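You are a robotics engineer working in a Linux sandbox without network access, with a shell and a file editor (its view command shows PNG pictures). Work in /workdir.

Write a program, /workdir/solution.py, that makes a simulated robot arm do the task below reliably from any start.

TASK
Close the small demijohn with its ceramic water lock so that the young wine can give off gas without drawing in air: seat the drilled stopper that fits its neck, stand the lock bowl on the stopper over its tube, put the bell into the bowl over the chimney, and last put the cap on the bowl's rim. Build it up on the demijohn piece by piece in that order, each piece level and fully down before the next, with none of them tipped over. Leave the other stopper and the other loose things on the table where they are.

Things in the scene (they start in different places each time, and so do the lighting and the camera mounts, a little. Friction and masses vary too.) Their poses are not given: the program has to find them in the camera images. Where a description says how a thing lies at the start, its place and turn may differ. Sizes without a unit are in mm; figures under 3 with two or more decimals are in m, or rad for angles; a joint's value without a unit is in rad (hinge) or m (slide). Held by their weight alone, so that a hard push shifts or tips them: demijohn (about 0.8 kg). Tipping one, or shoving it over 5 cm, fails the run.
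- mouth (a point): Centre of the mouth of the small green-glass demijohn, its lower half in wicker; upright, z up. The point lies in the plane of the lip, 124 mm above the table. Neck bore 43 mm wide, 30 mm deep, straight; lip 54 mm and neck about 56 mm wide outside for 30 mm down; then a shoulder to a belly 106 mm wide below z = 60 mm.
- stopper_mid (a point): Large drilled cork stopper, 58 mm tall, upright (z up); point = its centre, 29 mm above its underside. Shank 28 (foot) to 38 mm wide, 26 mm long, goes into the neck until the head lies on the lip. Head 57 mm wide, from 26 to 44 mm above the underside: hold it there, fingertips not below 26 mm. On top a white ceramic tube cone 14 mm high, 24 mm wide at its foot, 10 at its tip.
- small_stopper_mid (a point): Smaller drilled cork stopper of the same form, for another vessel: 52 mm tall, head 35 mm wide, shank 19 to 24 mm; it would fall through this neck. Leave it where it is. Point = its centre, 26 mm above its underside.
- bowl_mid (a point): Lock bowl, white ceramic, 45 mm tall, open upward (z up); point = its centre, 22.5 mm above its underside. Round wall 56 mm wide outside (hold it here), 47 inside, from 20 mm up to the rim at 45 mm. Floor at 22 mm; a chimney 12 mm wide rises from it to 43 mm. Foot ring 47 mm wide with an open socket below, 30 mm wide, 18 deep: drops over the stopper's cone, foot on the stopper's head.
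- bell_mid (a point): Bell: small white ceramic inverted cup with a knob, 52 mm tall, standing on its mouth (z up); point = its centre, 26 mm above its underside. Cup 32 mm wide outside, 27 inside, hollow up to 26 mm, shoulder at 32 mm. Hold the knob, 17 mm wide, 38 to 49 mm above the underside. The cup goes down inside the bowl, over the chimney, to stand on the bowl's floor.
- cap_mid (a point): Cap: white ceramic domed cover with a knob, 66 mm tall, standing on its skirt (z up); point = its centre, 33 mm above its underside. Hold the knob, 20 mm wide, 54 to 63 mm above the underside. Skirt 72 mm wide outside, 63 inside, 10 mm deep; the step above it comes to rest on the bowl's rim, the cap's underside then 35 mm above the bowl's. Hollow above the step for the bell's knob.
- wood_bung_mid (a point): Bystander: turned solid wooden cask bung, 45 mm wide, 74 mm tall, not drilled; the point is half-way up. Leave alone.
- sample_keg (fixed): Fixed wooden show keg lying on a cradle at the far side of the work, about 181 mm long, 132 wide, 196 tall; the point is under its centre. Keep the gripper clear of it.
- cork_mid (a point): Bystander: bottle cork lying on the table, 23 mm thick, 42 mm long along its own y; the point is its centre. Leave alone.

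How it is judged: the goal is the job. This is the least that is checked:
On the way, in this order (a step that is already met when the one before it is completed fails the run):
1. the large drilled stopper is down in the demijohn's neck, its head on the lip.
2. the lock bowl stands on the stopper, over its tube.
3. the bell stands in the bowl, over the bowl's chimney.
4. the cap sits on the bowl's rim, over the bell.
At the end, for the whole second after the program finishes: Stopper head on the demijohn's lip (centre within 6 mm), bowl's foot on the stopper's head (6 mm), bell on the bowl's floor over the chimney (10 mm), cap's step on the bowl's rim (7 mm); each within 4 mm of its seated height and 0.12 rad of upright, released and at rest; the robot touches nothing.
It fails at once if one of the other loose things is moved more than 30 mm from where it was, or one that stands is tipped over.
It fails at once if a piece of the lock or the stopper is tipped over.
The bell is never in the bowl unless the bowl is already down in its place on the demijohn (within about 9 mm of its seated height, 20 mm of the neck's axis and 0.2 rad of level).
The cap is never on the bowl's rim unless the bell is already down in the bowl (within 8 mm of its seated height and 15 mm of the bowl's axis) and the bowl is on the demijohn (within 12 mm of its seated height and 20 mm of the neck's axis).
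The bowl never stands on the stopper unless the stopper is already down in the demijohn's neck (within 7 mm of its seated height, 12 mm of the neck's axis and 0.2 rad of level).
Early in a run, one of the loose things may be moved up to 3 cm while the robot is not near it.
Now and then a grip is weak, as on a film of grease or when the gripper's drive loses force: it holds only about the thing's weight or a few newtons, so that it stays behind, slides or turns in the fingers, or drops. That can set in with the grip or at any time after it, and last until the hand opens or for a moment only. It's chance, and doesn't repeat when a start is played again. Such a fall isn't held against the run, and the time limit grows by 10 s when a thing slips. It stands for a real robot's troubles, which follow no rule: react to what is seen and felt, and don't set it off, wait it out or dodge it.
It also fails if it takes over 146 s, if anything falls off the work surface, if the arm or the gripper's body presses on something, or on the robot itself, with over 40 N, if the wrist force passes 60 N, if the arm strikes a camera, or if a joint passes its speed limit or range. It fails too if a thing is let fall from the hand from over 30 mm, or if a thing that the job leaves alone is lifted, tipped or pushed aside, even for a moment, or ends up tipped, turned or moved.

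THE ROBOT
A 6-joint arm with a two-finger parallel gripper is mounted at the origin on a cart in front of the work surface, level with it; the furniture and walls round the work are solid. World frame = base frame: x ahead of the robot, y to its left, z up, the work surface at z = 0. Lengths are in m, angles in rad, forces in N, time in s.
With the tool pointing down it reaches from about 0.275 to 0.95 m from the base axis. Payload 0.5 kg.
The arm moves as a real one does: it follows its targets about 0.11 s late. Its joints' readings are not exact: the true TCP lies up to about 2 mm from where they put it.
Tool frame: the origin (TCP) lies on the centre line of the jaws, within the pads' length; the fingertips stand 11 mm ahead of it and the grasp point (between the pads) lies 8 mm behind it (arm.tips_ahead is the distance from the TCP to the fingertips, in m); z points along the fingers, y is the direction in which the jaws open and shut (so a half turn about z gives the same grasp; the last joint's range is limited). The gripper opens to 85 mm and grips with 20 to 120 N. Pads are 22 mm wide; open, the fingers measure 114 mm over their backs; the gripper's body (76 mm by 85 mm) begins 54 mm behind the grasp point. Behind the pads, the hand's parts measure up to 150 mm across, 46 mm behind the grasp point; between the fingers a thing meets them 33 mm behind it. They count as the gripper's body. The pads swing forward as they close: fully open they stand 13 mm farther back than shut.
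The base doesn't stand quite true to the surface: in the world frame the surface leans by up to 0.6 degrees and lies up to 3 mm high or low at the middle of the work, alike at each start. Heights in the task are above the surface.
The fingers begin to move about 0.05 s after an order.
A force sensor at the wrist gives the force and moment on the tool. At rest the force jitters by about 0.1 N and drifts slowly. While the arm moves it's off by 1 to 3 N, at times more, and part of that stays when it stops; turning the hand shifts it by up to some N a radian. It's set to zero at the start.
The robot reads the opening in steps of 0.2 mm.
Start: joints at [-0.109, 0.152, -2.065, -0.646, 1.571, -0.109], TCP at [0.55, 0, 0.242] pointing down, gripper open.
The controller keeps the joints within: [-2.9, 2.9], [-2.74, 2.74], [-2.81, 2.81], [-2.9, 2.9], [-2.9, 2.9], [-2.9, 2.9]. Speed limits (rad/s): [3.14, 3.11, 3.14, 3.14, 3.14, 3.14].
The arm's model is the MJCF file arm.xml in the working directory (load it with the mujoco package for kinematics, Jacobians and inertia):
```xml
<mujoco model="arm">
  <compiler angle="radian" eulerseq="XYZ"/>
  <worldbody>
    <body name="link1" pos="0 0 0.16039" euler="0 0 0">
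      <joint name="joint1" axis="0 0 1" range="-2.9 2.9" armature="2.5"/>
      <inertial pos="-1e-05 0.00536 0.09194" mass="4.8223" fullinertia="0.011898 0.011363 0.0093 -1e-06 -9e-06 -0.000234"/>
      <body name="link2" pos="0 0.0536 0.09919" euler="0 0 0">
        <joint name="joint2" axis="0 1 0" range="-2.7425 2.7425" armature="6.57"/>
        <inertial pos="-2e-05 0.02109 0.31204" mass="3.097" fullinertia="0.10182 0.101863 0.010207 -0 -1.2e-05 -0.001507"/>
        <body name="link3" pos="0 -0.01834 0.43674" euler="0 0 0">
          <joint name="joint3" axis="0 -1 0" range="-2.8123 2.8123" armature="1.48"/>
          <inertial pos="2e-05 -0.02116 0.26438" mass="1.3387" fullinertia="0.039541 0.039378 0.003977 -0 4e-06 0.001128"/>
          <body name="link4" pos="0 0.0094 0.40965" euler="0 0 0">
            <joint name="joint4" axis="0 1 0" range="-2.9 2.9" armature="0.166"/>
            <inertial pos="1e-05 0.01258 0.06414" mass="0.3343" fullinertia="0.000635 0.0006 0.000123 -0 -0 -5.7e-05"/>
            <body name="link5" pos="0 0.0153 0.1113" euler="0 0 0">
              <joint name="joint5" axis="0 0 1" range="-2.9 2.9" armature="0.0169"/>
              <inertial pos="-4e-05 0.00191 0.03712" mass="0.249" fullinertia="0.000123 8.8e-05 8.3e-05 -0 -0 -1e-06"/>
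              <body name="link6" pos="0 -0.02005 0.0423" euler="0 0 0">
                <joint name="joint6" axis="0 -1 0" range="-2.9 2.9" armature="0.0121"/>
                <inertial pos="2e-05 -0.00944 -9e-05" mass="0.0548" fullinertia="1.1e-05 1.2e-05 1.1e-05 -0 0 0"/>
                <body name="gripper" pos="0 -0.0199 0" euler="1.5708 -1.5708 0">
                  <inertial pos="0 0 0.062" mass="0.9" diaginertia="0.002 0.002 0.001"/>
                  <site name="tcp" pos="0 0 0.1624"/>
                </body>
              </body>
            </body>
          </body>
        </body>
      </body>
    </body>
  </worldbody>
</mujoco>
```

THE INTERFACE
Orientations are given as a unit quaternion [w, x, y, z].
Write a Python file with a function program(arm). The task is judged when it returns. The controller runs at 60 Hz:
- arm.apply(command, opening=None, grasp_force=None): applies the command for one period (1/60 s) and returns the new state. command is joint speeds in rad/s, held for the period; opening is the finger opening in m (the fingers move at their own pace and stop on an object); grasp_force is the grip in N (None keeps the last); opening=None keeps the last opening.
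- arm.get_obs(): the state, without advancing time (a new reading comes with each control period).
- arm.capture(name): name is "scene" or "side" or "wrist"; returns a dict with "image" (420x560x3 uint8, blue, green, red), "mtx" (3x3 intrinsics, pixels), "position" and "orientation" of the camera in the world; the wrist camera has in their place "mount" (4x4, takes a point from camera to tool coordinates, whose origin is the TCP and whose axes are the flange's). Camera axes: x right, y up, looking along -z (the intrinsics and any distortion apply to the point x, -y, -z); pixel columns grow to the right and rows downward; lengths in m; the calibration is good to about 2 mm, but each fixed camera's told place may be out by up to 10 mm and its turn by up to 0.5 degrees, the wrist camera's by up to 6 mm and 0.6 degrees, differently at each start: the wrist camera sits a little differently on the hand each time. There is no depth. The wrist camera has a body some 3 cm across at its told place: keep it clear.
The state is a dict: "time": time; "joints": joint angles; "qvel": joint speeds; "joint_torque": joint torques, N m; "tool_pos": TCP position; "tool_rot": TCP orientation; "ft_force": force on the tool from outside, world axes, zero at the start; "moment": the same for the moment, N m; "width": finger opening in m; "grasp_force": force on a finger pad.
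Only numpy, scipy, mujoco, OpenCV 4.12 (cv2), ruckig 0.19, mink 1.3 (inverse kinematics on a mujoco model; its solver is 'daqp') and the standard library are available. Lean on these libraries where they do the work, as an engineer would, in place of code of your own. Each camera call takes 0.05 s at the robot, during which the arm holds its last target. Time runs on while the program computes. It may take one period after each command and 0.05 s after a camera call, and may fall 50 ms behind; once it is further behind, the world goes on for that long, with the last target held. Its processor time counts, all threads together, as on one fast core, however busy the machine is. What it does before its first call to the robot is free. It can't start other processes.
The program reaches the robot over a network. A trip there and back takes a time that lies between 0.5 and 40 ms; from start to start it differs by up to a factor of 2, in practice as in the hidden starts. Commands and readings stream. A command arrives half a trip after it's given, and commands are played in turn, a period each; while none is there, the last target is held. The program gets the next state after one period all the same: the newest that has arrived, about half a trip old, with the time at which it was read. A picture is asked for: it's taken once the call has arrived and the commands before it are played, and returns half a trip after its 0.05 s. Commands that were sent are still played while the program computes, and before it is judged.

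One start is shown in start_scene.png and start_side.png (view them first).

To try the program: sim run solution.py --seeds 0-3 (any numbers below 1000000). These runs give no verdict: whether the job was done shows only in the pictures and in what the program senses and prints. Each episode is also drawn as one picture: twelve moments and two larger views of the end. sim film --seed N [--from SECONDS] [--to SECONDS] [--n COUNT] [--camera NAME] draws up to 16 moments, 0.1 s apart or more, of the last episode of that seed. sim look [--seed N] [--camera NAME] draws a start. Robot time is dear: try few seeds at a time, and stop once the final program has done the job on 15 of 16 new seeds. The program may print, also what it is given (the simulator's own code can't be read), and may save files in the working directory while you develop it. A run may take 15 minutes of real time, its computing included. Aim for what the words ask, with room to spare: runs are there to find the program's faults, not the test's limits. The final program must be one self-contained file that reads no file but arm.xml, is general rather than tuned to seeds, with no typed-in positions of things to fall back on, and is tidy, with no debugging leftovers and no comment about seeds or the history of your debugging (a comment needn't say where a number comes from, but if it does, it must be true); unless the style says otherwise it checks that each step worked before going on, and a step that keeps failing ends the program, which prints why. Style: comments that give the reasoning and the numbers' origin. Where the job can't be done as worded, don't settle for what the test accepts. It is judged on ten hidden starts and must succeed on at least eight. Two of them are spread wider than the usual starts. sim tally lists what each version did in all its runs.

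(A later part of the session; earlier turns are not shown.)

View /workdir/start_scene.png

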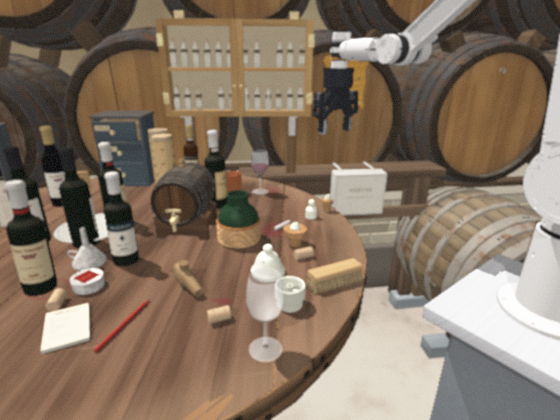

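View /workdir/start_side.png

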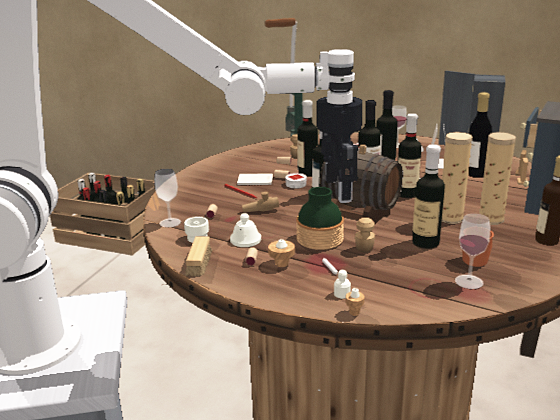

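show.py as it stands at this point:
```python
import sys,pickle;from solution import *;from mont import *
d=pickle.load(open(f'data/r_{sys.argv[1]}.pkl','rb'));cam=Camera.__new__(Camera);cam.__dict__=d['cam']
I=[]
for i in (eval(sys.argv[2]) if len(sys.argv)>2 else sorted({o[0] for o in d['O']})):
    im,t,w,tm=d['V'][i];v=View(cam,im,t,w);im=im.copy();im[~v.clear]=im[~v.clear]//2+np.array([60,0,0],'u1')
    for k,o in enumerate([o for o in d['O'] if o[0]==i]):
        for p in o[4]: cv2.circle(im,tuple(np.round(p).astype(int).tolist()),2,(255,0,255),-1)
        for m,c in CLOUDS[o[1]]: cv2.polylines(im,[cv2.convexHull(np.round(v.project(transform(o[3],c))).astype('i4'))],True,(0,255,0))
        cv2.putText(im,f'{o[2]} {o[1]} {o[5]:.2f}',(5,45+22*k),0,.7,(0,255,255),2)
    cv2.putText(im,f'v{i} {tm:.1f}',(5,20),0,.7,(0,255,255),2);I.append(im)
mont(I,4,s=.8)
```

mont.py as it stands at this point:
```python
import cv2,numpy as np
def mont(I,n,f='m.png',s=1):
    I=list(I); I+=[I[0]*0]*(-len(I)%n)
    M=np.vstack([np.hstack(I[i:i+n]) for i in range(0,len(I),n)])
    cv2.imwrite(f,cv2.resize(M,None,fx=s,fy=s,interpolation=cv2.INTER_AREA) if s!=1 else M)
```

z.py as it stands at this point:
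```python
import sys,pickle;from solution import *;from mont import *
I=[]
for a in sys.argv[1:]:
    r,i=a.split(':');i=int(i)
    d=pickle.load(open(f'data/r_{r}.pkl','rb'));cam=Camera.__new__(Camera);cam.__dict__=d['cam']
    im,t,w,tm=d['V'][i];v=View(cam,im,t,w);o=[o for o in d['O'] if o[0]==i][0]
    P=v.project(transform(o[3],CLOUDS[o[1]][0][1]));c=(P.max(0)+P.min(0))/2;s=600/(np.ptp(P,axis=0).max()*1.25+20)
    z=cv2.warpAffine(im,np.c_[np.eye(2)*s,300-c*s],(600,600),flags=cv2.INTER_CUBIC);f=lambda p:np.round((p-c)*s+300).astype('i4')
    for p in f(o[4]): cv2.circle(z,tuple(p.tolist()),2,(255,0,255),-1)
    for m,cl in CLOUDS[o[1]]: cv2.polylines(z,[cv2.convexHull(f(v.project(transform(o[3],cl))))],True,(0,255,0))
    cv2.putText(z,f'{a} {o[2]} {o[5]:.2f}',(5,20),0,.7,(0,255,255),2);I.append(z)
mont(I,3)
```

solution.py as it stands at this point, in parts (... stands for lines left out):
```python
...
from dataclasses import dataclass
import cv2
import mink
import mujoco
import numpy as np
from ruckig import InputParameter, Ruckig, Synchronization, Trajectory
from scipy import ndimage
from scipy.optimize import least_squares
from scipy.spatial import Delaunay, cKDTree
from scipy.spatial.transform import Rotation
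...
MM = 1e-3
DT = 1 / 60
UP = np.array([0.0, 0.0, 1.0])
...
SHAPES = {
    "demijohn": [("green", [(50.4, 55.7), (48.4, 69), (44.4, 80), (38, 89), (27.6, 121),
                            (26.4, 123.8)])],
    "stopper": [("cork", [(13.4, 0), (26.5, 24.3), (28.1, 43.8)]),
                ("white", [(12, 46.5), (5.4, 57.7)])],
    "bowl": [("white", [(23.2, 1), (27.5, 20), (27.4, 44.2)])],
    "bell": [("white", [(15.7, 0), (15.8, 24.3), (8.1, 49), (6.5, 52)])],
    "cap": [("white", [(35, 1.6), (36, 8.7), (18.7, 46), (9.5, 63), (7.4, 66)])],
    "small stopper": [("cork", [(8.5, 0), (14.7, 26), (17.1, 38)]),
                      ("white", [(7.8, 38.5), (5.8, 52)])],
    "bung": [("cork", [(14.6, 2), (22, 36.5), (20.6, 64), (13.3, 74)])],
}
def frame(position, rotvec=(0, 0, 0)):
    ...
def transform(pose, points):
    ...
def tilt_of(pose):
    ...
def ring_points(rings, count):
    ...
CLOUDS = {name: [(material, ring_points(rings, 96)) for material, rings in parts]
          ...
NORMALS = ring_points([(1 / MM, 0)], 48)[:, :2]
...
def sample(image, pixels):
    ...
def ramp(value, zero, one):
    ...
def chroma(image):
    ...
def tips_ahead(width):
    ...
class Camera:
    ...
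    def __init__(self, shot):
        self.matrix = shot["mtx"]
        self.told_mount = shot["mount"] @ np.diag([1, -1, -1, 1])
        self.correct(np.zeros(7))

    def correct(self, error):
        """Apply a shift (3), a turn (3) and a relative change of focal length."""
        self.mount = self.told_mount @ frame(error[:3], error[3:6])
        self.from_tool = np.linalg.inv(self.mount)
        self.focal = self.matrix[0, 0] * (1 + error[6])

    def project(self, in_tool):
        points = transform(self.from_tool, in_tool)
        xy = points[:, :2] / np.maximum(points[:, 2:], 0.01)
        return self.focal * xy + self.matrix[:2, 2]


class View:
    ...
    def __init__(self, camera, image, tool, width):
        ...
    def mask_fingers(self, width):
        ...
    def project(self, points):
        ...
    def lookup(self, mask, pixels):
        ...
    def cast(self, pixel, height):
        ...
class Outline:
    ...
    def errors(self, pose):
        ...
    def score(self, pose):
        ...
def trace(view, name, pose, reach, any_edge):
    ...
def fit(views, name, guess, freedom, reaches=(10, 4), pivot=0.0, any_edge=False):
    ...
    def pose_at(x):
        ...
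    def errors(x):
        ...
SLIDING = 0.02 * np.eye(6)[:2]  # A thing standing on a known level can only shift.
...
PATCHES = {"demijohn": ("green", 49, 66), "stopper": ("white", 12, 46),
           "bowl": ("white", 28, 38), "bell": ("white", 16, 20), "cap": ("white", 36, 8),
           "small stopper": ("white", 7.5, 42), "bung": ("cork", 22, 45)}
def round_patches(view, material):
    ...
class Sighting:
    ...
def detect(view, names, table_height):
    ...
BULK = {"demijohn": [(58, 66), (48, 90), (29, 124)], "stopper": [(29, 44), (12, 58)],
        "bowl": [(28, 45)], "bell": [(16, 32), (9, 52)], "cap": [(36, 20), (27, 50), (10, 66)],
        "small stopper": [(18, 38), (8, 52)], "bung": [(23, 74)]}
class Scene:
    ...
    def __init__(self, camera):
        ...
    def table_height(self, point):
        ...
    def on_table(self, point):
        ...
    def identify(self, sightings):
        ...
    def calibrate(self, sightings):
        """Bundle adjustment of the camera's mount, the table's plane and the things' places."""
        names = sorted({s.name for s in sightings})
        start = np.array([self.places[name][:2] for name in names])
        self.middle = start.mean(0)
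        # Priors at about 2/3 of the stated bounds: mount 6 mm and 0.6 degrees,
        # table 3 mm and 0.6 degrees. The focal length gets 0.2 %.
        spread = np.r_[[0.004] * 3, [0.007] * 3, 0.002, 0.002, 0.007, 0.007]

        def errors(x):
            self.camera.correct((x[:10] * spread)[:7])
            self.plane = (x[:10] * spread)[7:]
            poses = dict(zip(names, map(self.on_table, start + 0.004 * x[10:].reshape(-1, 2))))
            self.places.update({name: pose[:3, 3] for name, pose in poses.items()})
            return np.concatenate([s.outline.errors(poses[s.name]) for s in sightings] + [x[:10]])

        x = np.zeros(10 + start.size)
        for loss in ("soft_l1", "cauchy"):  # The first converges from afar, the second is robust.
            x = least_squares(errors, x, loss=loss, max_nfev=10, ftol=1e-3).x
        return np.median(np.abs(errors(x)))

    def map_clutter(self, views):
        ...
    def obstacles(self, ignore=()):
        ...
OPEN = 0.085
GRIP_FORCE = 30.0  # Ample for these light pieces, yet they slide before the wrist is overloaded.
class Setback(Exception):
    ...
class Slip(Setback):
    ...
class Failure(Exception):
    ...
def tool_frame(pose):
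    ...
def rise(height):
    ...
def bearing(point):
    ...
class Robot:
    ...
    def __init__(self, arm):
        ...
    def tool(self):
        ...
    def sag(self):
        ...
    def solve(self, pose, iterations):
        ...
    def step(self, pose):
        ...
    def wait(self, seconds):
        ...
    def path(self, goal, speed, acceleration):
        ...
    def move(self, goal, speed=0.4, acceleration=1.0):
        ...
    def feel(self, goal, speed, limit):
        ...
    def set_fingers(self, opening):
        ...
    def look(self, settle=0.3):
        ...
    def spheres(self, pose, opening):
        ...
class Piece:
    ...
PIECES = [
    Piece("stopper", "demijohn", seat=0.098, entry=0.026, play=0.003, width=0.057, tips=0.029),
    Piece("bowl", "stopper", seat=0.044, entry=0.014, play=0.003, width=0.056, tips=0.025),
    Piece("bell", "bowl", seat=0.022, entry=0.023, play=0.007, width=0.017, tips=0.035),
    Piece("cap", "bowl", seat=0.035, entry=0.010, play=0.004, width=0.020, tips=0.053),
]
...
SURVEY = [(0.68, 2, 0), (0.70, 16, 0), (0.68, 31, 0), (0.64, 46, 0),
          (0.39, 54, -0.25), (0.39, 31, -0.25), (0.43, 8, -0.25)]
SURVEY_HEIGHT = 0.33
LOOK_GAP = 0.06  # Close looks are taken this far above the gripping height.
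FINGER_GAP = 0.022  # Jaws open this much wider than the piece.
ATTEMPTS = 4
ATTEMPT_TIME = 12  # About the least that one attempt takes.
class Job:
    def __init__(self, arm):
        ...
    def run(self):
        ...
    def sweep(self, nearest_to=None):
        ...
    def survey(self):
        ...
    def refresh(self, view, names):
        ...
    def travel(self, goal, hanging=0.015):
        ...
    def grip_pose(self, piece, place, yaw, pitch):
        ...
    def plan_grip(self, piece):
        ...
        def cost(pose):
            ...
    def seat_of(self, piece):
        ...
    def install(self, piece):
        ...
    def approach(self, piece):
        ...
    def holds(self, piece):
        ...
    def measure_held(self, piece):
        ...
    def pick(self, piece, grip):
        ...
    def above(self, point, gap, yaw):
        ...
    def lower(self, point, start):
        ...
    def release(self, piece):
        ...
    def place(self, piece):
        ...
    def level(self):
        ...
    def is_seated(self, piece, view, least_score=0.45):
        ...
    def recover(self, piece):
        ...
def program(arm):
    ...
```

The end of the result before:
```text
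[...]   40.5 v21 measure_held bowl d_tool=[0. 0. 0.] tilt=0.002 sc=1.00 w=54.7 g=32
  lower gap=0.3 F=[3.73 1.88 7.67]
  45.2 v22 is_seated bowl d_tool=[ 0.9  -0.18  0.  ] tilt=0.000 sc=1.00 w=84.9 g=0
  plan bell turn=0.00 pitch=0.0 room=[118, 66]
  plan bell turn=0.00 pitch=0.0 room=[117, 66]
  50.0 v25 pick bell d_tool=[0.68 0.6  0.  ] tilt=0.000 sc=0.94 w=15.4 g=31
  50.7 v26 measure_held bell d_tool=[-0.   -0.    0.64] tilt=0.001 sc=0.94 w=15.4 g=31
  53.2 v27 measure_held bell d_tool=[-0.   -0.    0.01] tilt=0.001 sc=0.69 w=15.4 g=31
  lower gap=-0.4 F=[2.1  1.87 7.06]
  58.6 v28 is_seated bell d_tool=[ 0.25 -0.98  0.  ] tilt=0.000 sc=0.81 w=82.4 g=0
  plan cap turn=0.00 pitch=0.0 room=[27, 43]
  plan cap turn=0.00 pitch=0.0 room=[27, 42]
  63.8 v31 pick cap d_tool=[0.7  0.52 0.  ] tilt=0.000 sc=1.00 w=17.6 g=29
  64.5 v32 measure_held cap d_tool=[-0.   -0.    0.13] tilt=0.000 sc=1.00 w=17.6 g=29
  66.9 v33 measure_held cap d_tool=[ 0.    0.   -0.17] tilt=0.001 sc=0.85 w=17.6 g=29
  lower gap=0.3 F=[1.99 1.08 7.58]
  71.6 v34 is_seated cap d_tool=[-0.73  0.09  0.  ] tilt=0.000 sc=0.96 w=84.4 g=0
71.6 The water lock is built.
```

```bash
cd /workdir; python show.py 27126 "[19,20,25,26,30,31,37,38]"; cat > ends.py <<'E'
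import re;from mont import *
I=[]
for s,f in re.findall(r'seed (\d+) drawn, picture: (\S+)',open('out.txt').read()):
    im=cv2.imread(f)[-450:,600:][90:370,120:520].copy();im=cv2.resize(im,None,fx=1.2,fy=1.2,interpolation=cv2.INTER_CUBIC);cv2.putText(im,s,(5,25),0,.9,(0,255,255),2);I.append(im)
mont(I,4,'m2.png')
E
python ends.py; python -c "
import pickle,numpy as np;np.set_printoptions(precision=2,suppress=True,linewidth=170)
for r,a,b in[(27376,23.0,25),(53707,49.8,51.8)]:
  L=pickle.load(open(f'data/r_{r}.pkl','rb'))['L']
  for l in L[(L[:,0]>a)&(L[:,0]<b)][::7]: print(np.r_[l[0],l[8]*1e3,l[11],l[12]*1e3,l[13]])"
```

View /workdir/m.png

View /workdir/m2.png

```text
[23.01 35.53  0.17 79.06  0.  ]
[23.12 35.52  0.25 74.48  0.  ]
[23.24 35.53  0.28 58.01  0.  ]
[23.36 35.87  4.41 55.63 30.86]
[23.53 35.78 -0.82 56.18 16.44]
[23.65 35.56 -0.75 56.36 12.54]
[23.77 39.69 -0.84 56.36 12.54]
[23.88 44.09 -0.67 56.36 12.54]
[24.   44.3  -0.7  56.36 12.54]
[24.18 44.27 -0.74 56.36 12.54]
[24.29 44.26 -0.79 56.36 12.54]
[24.41 44.26 -0.83 56.36 12.54]
[24.52 43.93 -0.42 56.36 12.54]
[24.64 41.33 -0.87 56.36 12.54]
[24.76 38.52 -0.99 56.36 12.54]
[24.88 36.63 -0.43 56.36 12.54]
[24.99 36.33 -0.5  56.36 12.54]
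[49.82 47.49  0.01 38.98  0.  ]
[49.93 47.51 -0.17 38.43  0.  ]
[50.05 47.51 -0.09 21.96  0.  ]
[50.17 47.62  1.07 15.37 31.19]
[50.28 47.62  1.25 15.37 31.19]
[50.4  47.7  -0.39 16.84  1.53]
[50.52 51.21 -0.23 16.84  1.13]
[50.63 55.98  0.13 16.65  1.47]
[50.75 56.34 -0.12 16.65  1.51]
[50.92 56.25  0.02 16.65  1.53]
[51.04 56.23  0.09 16.65  1.53]
[51.16 56.23 -0.09 16.65  1.53]
[51.27 55.55  0.24 16.65  1.68]
[51.39 52.82  0.24 16.65  2.18]
[51.51 50.21 -0.31 16.84  1.6 ]
[51.62 48.29  0.12 16.84  1.5 ]
[51.74 47.8  -0.   16.84  1.47]
```

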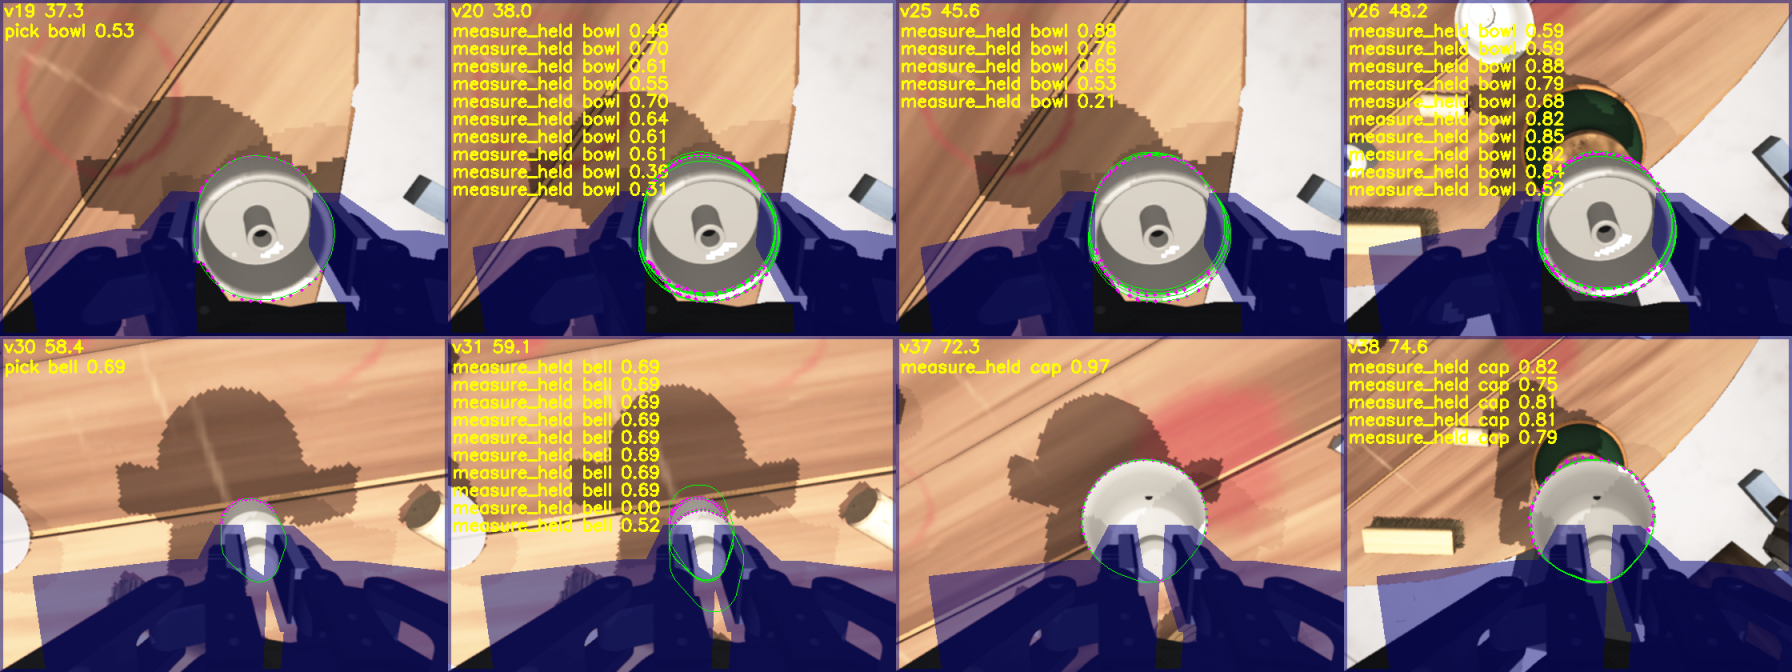

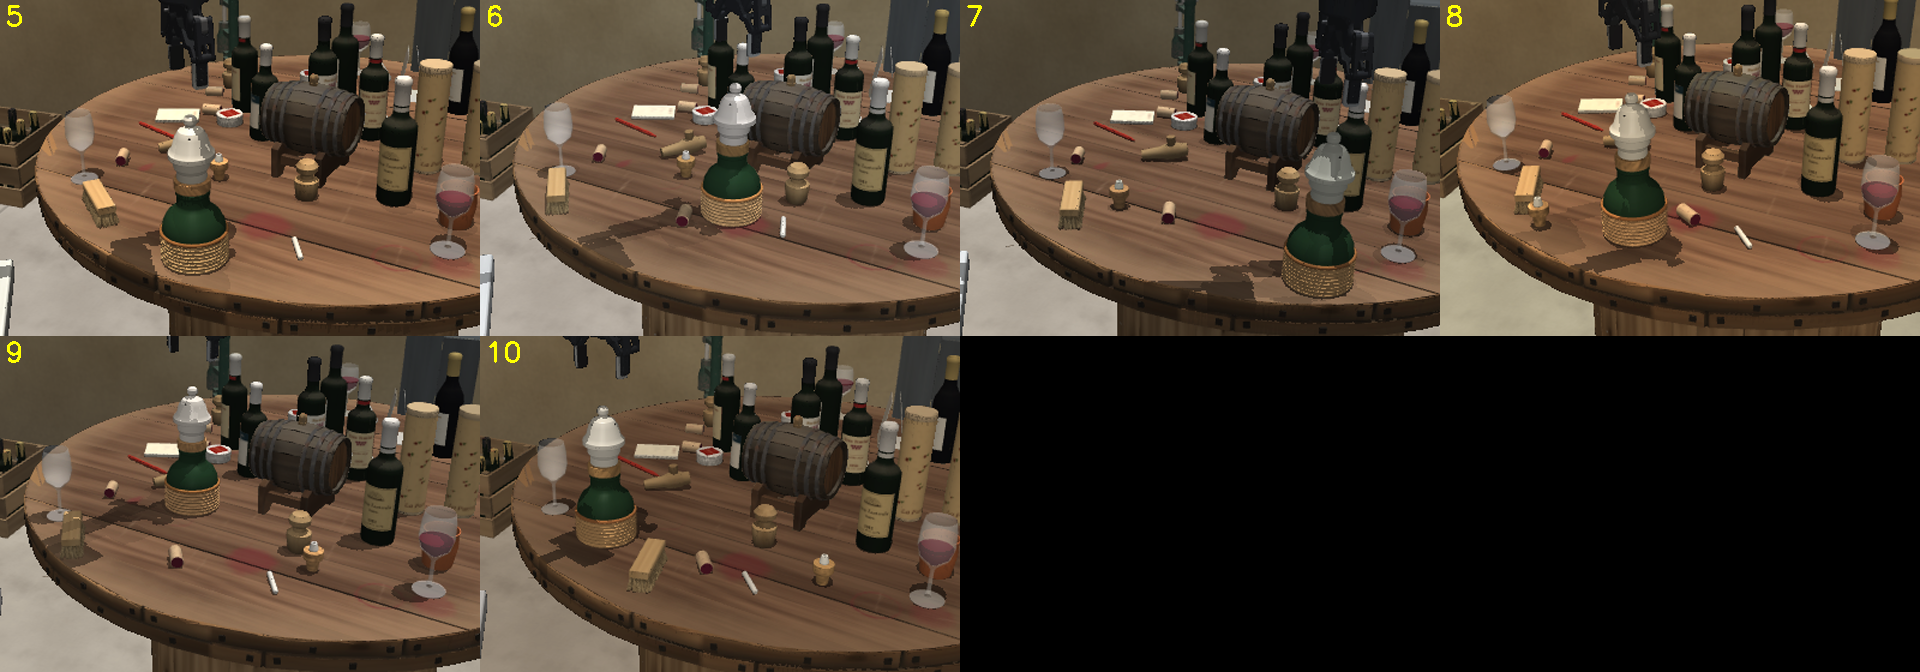

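```bash
cd /workdir; cat > t6.py <<'E'
import sys,pickle,glob
src=open('solution.py').read()
f,c=sys.argv[1:3]
src=src.replace('np.zeros(7))','np.zeros(9))').replace('(1 + error[6])','(1 + error[6]); self.centre=self.matrix[:2,2]+error[7:9]').replace('xy + self.matrix[:2, 2]','xy + self.centre').replace('[:10]','[:12]').replace('[10:]','[12:]').replace('10 + start','12 + start').replace(')[:7]',')[:9]').replace(')[7:]',')[9:]').replace('0.002, 0.002, 0.007',f'{f},{c},{c}, 0.002, 0.007')
exec(src);np.set_printoptions(precision=1,suppress=True,linewidth=200)
for r in (27126,57997,77663,27376,30332,98342):
    d=pickle.load(open(f'data/r_{r}.pkl','rb'));cam=Camera.__new__(Camera);cam.__dict__=d['cam'];cam.correct(np.zeros(9))
    V=[View(cam,*v[:3]) for v in d['V'][:11]];sc=Scene(cam);res=sc.calibrate(sc.identify([s for v in V for s in detect(v,SHAPES,sc.table_height)]))
    out=[]
    for o in d['O']:
        if o[2]=='pick' and o[1]!='bell':
            v=View(cam,*d['V'][o[0]][:3]);g=sc.on_table(o[3][:3,3]);p,s,_=fit([v],o[1],g,.02*np.eye(6)[:3],(10,6,3));p2,s2,_=fit([v],o[1],g,SLIDING,(6,3),any_edge=True)
            out+=[f'{o[1]} y={(v.to_tool@p2)[1,3]*1e3:.1f} z={(p-g)[2,3]*1e3:.1f} {s:.2f} {s2:.2f}|']
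    print(r,round(res,3),round(cam.focal,1),cam.centre,sc.plane*1e3,*out)
E
export OMP_NUM_THREADS=1; for a in ".002 .01" ".01 .01" ".01 5"; do echo $a; python t6.py $a; done;  python z.py 27126:19 27126:24 27126:26
```

View /workdir/m.png

```text
.002 .01
27126 0.237 435.4 [271.8 209.4] [ 0.  -4.3 -4. ] stopper y=1.1 z=3.2 0.88 0.74| bowl y=1.6 z=2.1 0.85 0.50| bowl y=1.1 z=1.9 0.84 0.52| cap y=0.5 z=0.8 1.00 0.97|
57997 0.276 431.2 [271.8 209.4] [ 0.4 -8.4 -6.3] stopper y=0.6 z=1.5 0.94 0.82| bowl y=0.4 z=-0.5 1.00 1.00| cap y=0.1 z=-1.2 1.00 1.00|
77663 0.261 430.4 [271.8 209.4] [ 0.7 -1.3 -2.5] stopper y=1.0 z=1.0 0.97 0.92| bowl y=1.3 z=-0.2 1.00 1.00| cap y=0.7 z=-0.9 1.00 1.00|
27376 0.279 432.8 [271.8 209.4] [ 0.7 -6.5 -5. ] stopper y=0.1 z=1.7 0.95 0.84| stopper y=0.1 z=1.8 0.96 0.81| bowl y=-0.1 z=0.2 0.97 0.97| cap y=0.3 z=-0.2 1.00 1.00|
30332 0.264 430.6 [271.8 209.4] [ 0.4 -6.  -6.8] stopper y=1.0 z=-0.4 0.76 0.77| bowl y=0.9 z=-0.6 1.00 0.97| cap y=0.2 z=-0.5 1.00 1.00|
98342 0.227 431.7 [271.8 209.4] [ 0.3 -1.6 -4.7] stopper y=0.9 z=1.5 0.97 0.86| bowl y=0.8 z=-0.3 0.82 0.97| cap y=0.6 z=1.0 1.00 1.00|
.01 .01
27126 0.237 435.5 [271.8 209.4] [ 0.  -4.3 -4.1] stopper y=1.1 z=3.2 0.85 0.74| bowl y=1.6 z=2.2 0.85 0.50| bowl y=1.1 z=2.0 0.84 0.50| cap y=0.5 z=0.8 1.00 0.97|
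57997 0.276 431.4 [271.8 209.4] [ 0.4 -8.4 -6.3] stopper y=0.6 z=1.6 0.93 0.82| bowl y=0.4 z=-0.3 1.00 1.00| cap y=0.1 z=-1.1 1.00 1.00|
77663 0.259 431.1 [271.8 209.4] [ 0.6 -1.1 -2.6] stopper y=1.0 z=1.3 0.97 0.91| bowl y=1.3 z=0.3 1.00 1.00| cap y=0.7 z=-0.6 1.00 1.00|
27376 0.28 433.0 [271.8 209.4] [ 0.7 -6.5 -5. ] stopper y=0.1 z=1.8 0.95 0.84| stopper y=0.1 z=1.9 0.96 0.82| bowl y=-0.0 z=0.3 0.97 0.97| cap y=0.3 z=-0.1 1.00 1.00|
30332 0.267 432.1 [271.8 209.4] [ 0.3 -5.8 -6. ] stopper y=1.2 z=0.3 0.77 0.78| bowl y=0.9 z=0.3 1.00 1.00| cap y=0.3 z=0.3 1.00 1.00|
98342 0.226 432.6 [271.8 209.4] [ 0.2 -1.8 -4.5] stopper y=0.9 z=2.0 0.97 0.71| bowl y=0.8 z=0.3 0.82 0.97| cap y=0.6 z=1.4 1.00 0.97|
.01 5
27126 0.234 434.0 [271.9 206. ] [ 0.  -2.5 -2.4] stopper y=0.9 z=1.7 0.89 0.82| bowl y=1.2 z=0.7 0.85 0.85| bowl y=1.1 z=0.4 0.84 0.84| cap y=0.6 z=-0.6 1.00 1.00|
57997 0.278 431.4 [271.5 209.4] [ 0.4 -8.4 -6.3] stopper y=0.5 z=1.6 0.93 0.81| bowl y=0.4 z=-0.4 0.97 1.00| cap y=0.1 z=-1.1 1.00 1.00|
77663 0.262 431.3 [272.1 209.6] [ 0.6 -1.2 -2.7] stopper y=1.1 z=1.5 0.97 0.89| bowl y=1.5 z=0.4 1.00 1.00| cap y=0.8 z=-0.4 1.00 1.00|
27376 0.283 433.0 [272.3 209.9] [ 0.8 -6.7 -5.4] stopper y=0.2 z=2.0 0.95 0.80| stopper y=0.2 z=2.1 0.96 0.81| bowl y=0.1 z=0.5 0.97 0.97| cap y=0.4 z=-0.0 1.00 1.00|
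30332 0.269 432.1 [273.3 208.8] [ 0.6 -5.3 -6.3] stopper y=1.6 z=0.2 0.74 0.79| bowl y=1.3 z=0.1 1.00 1.00| cap y=0.6 z=0.1 1.00 1.00|
98342 0.23 433.1 [269.9 208.4] [ 0.  -1.8 -4.1] stopper y=0.4 z=2.3 0.97 0.68| bowl y=0.3 z=0.6 0.81 0.94| cap y=0.2 z=1.5 1.00 1.00|
```

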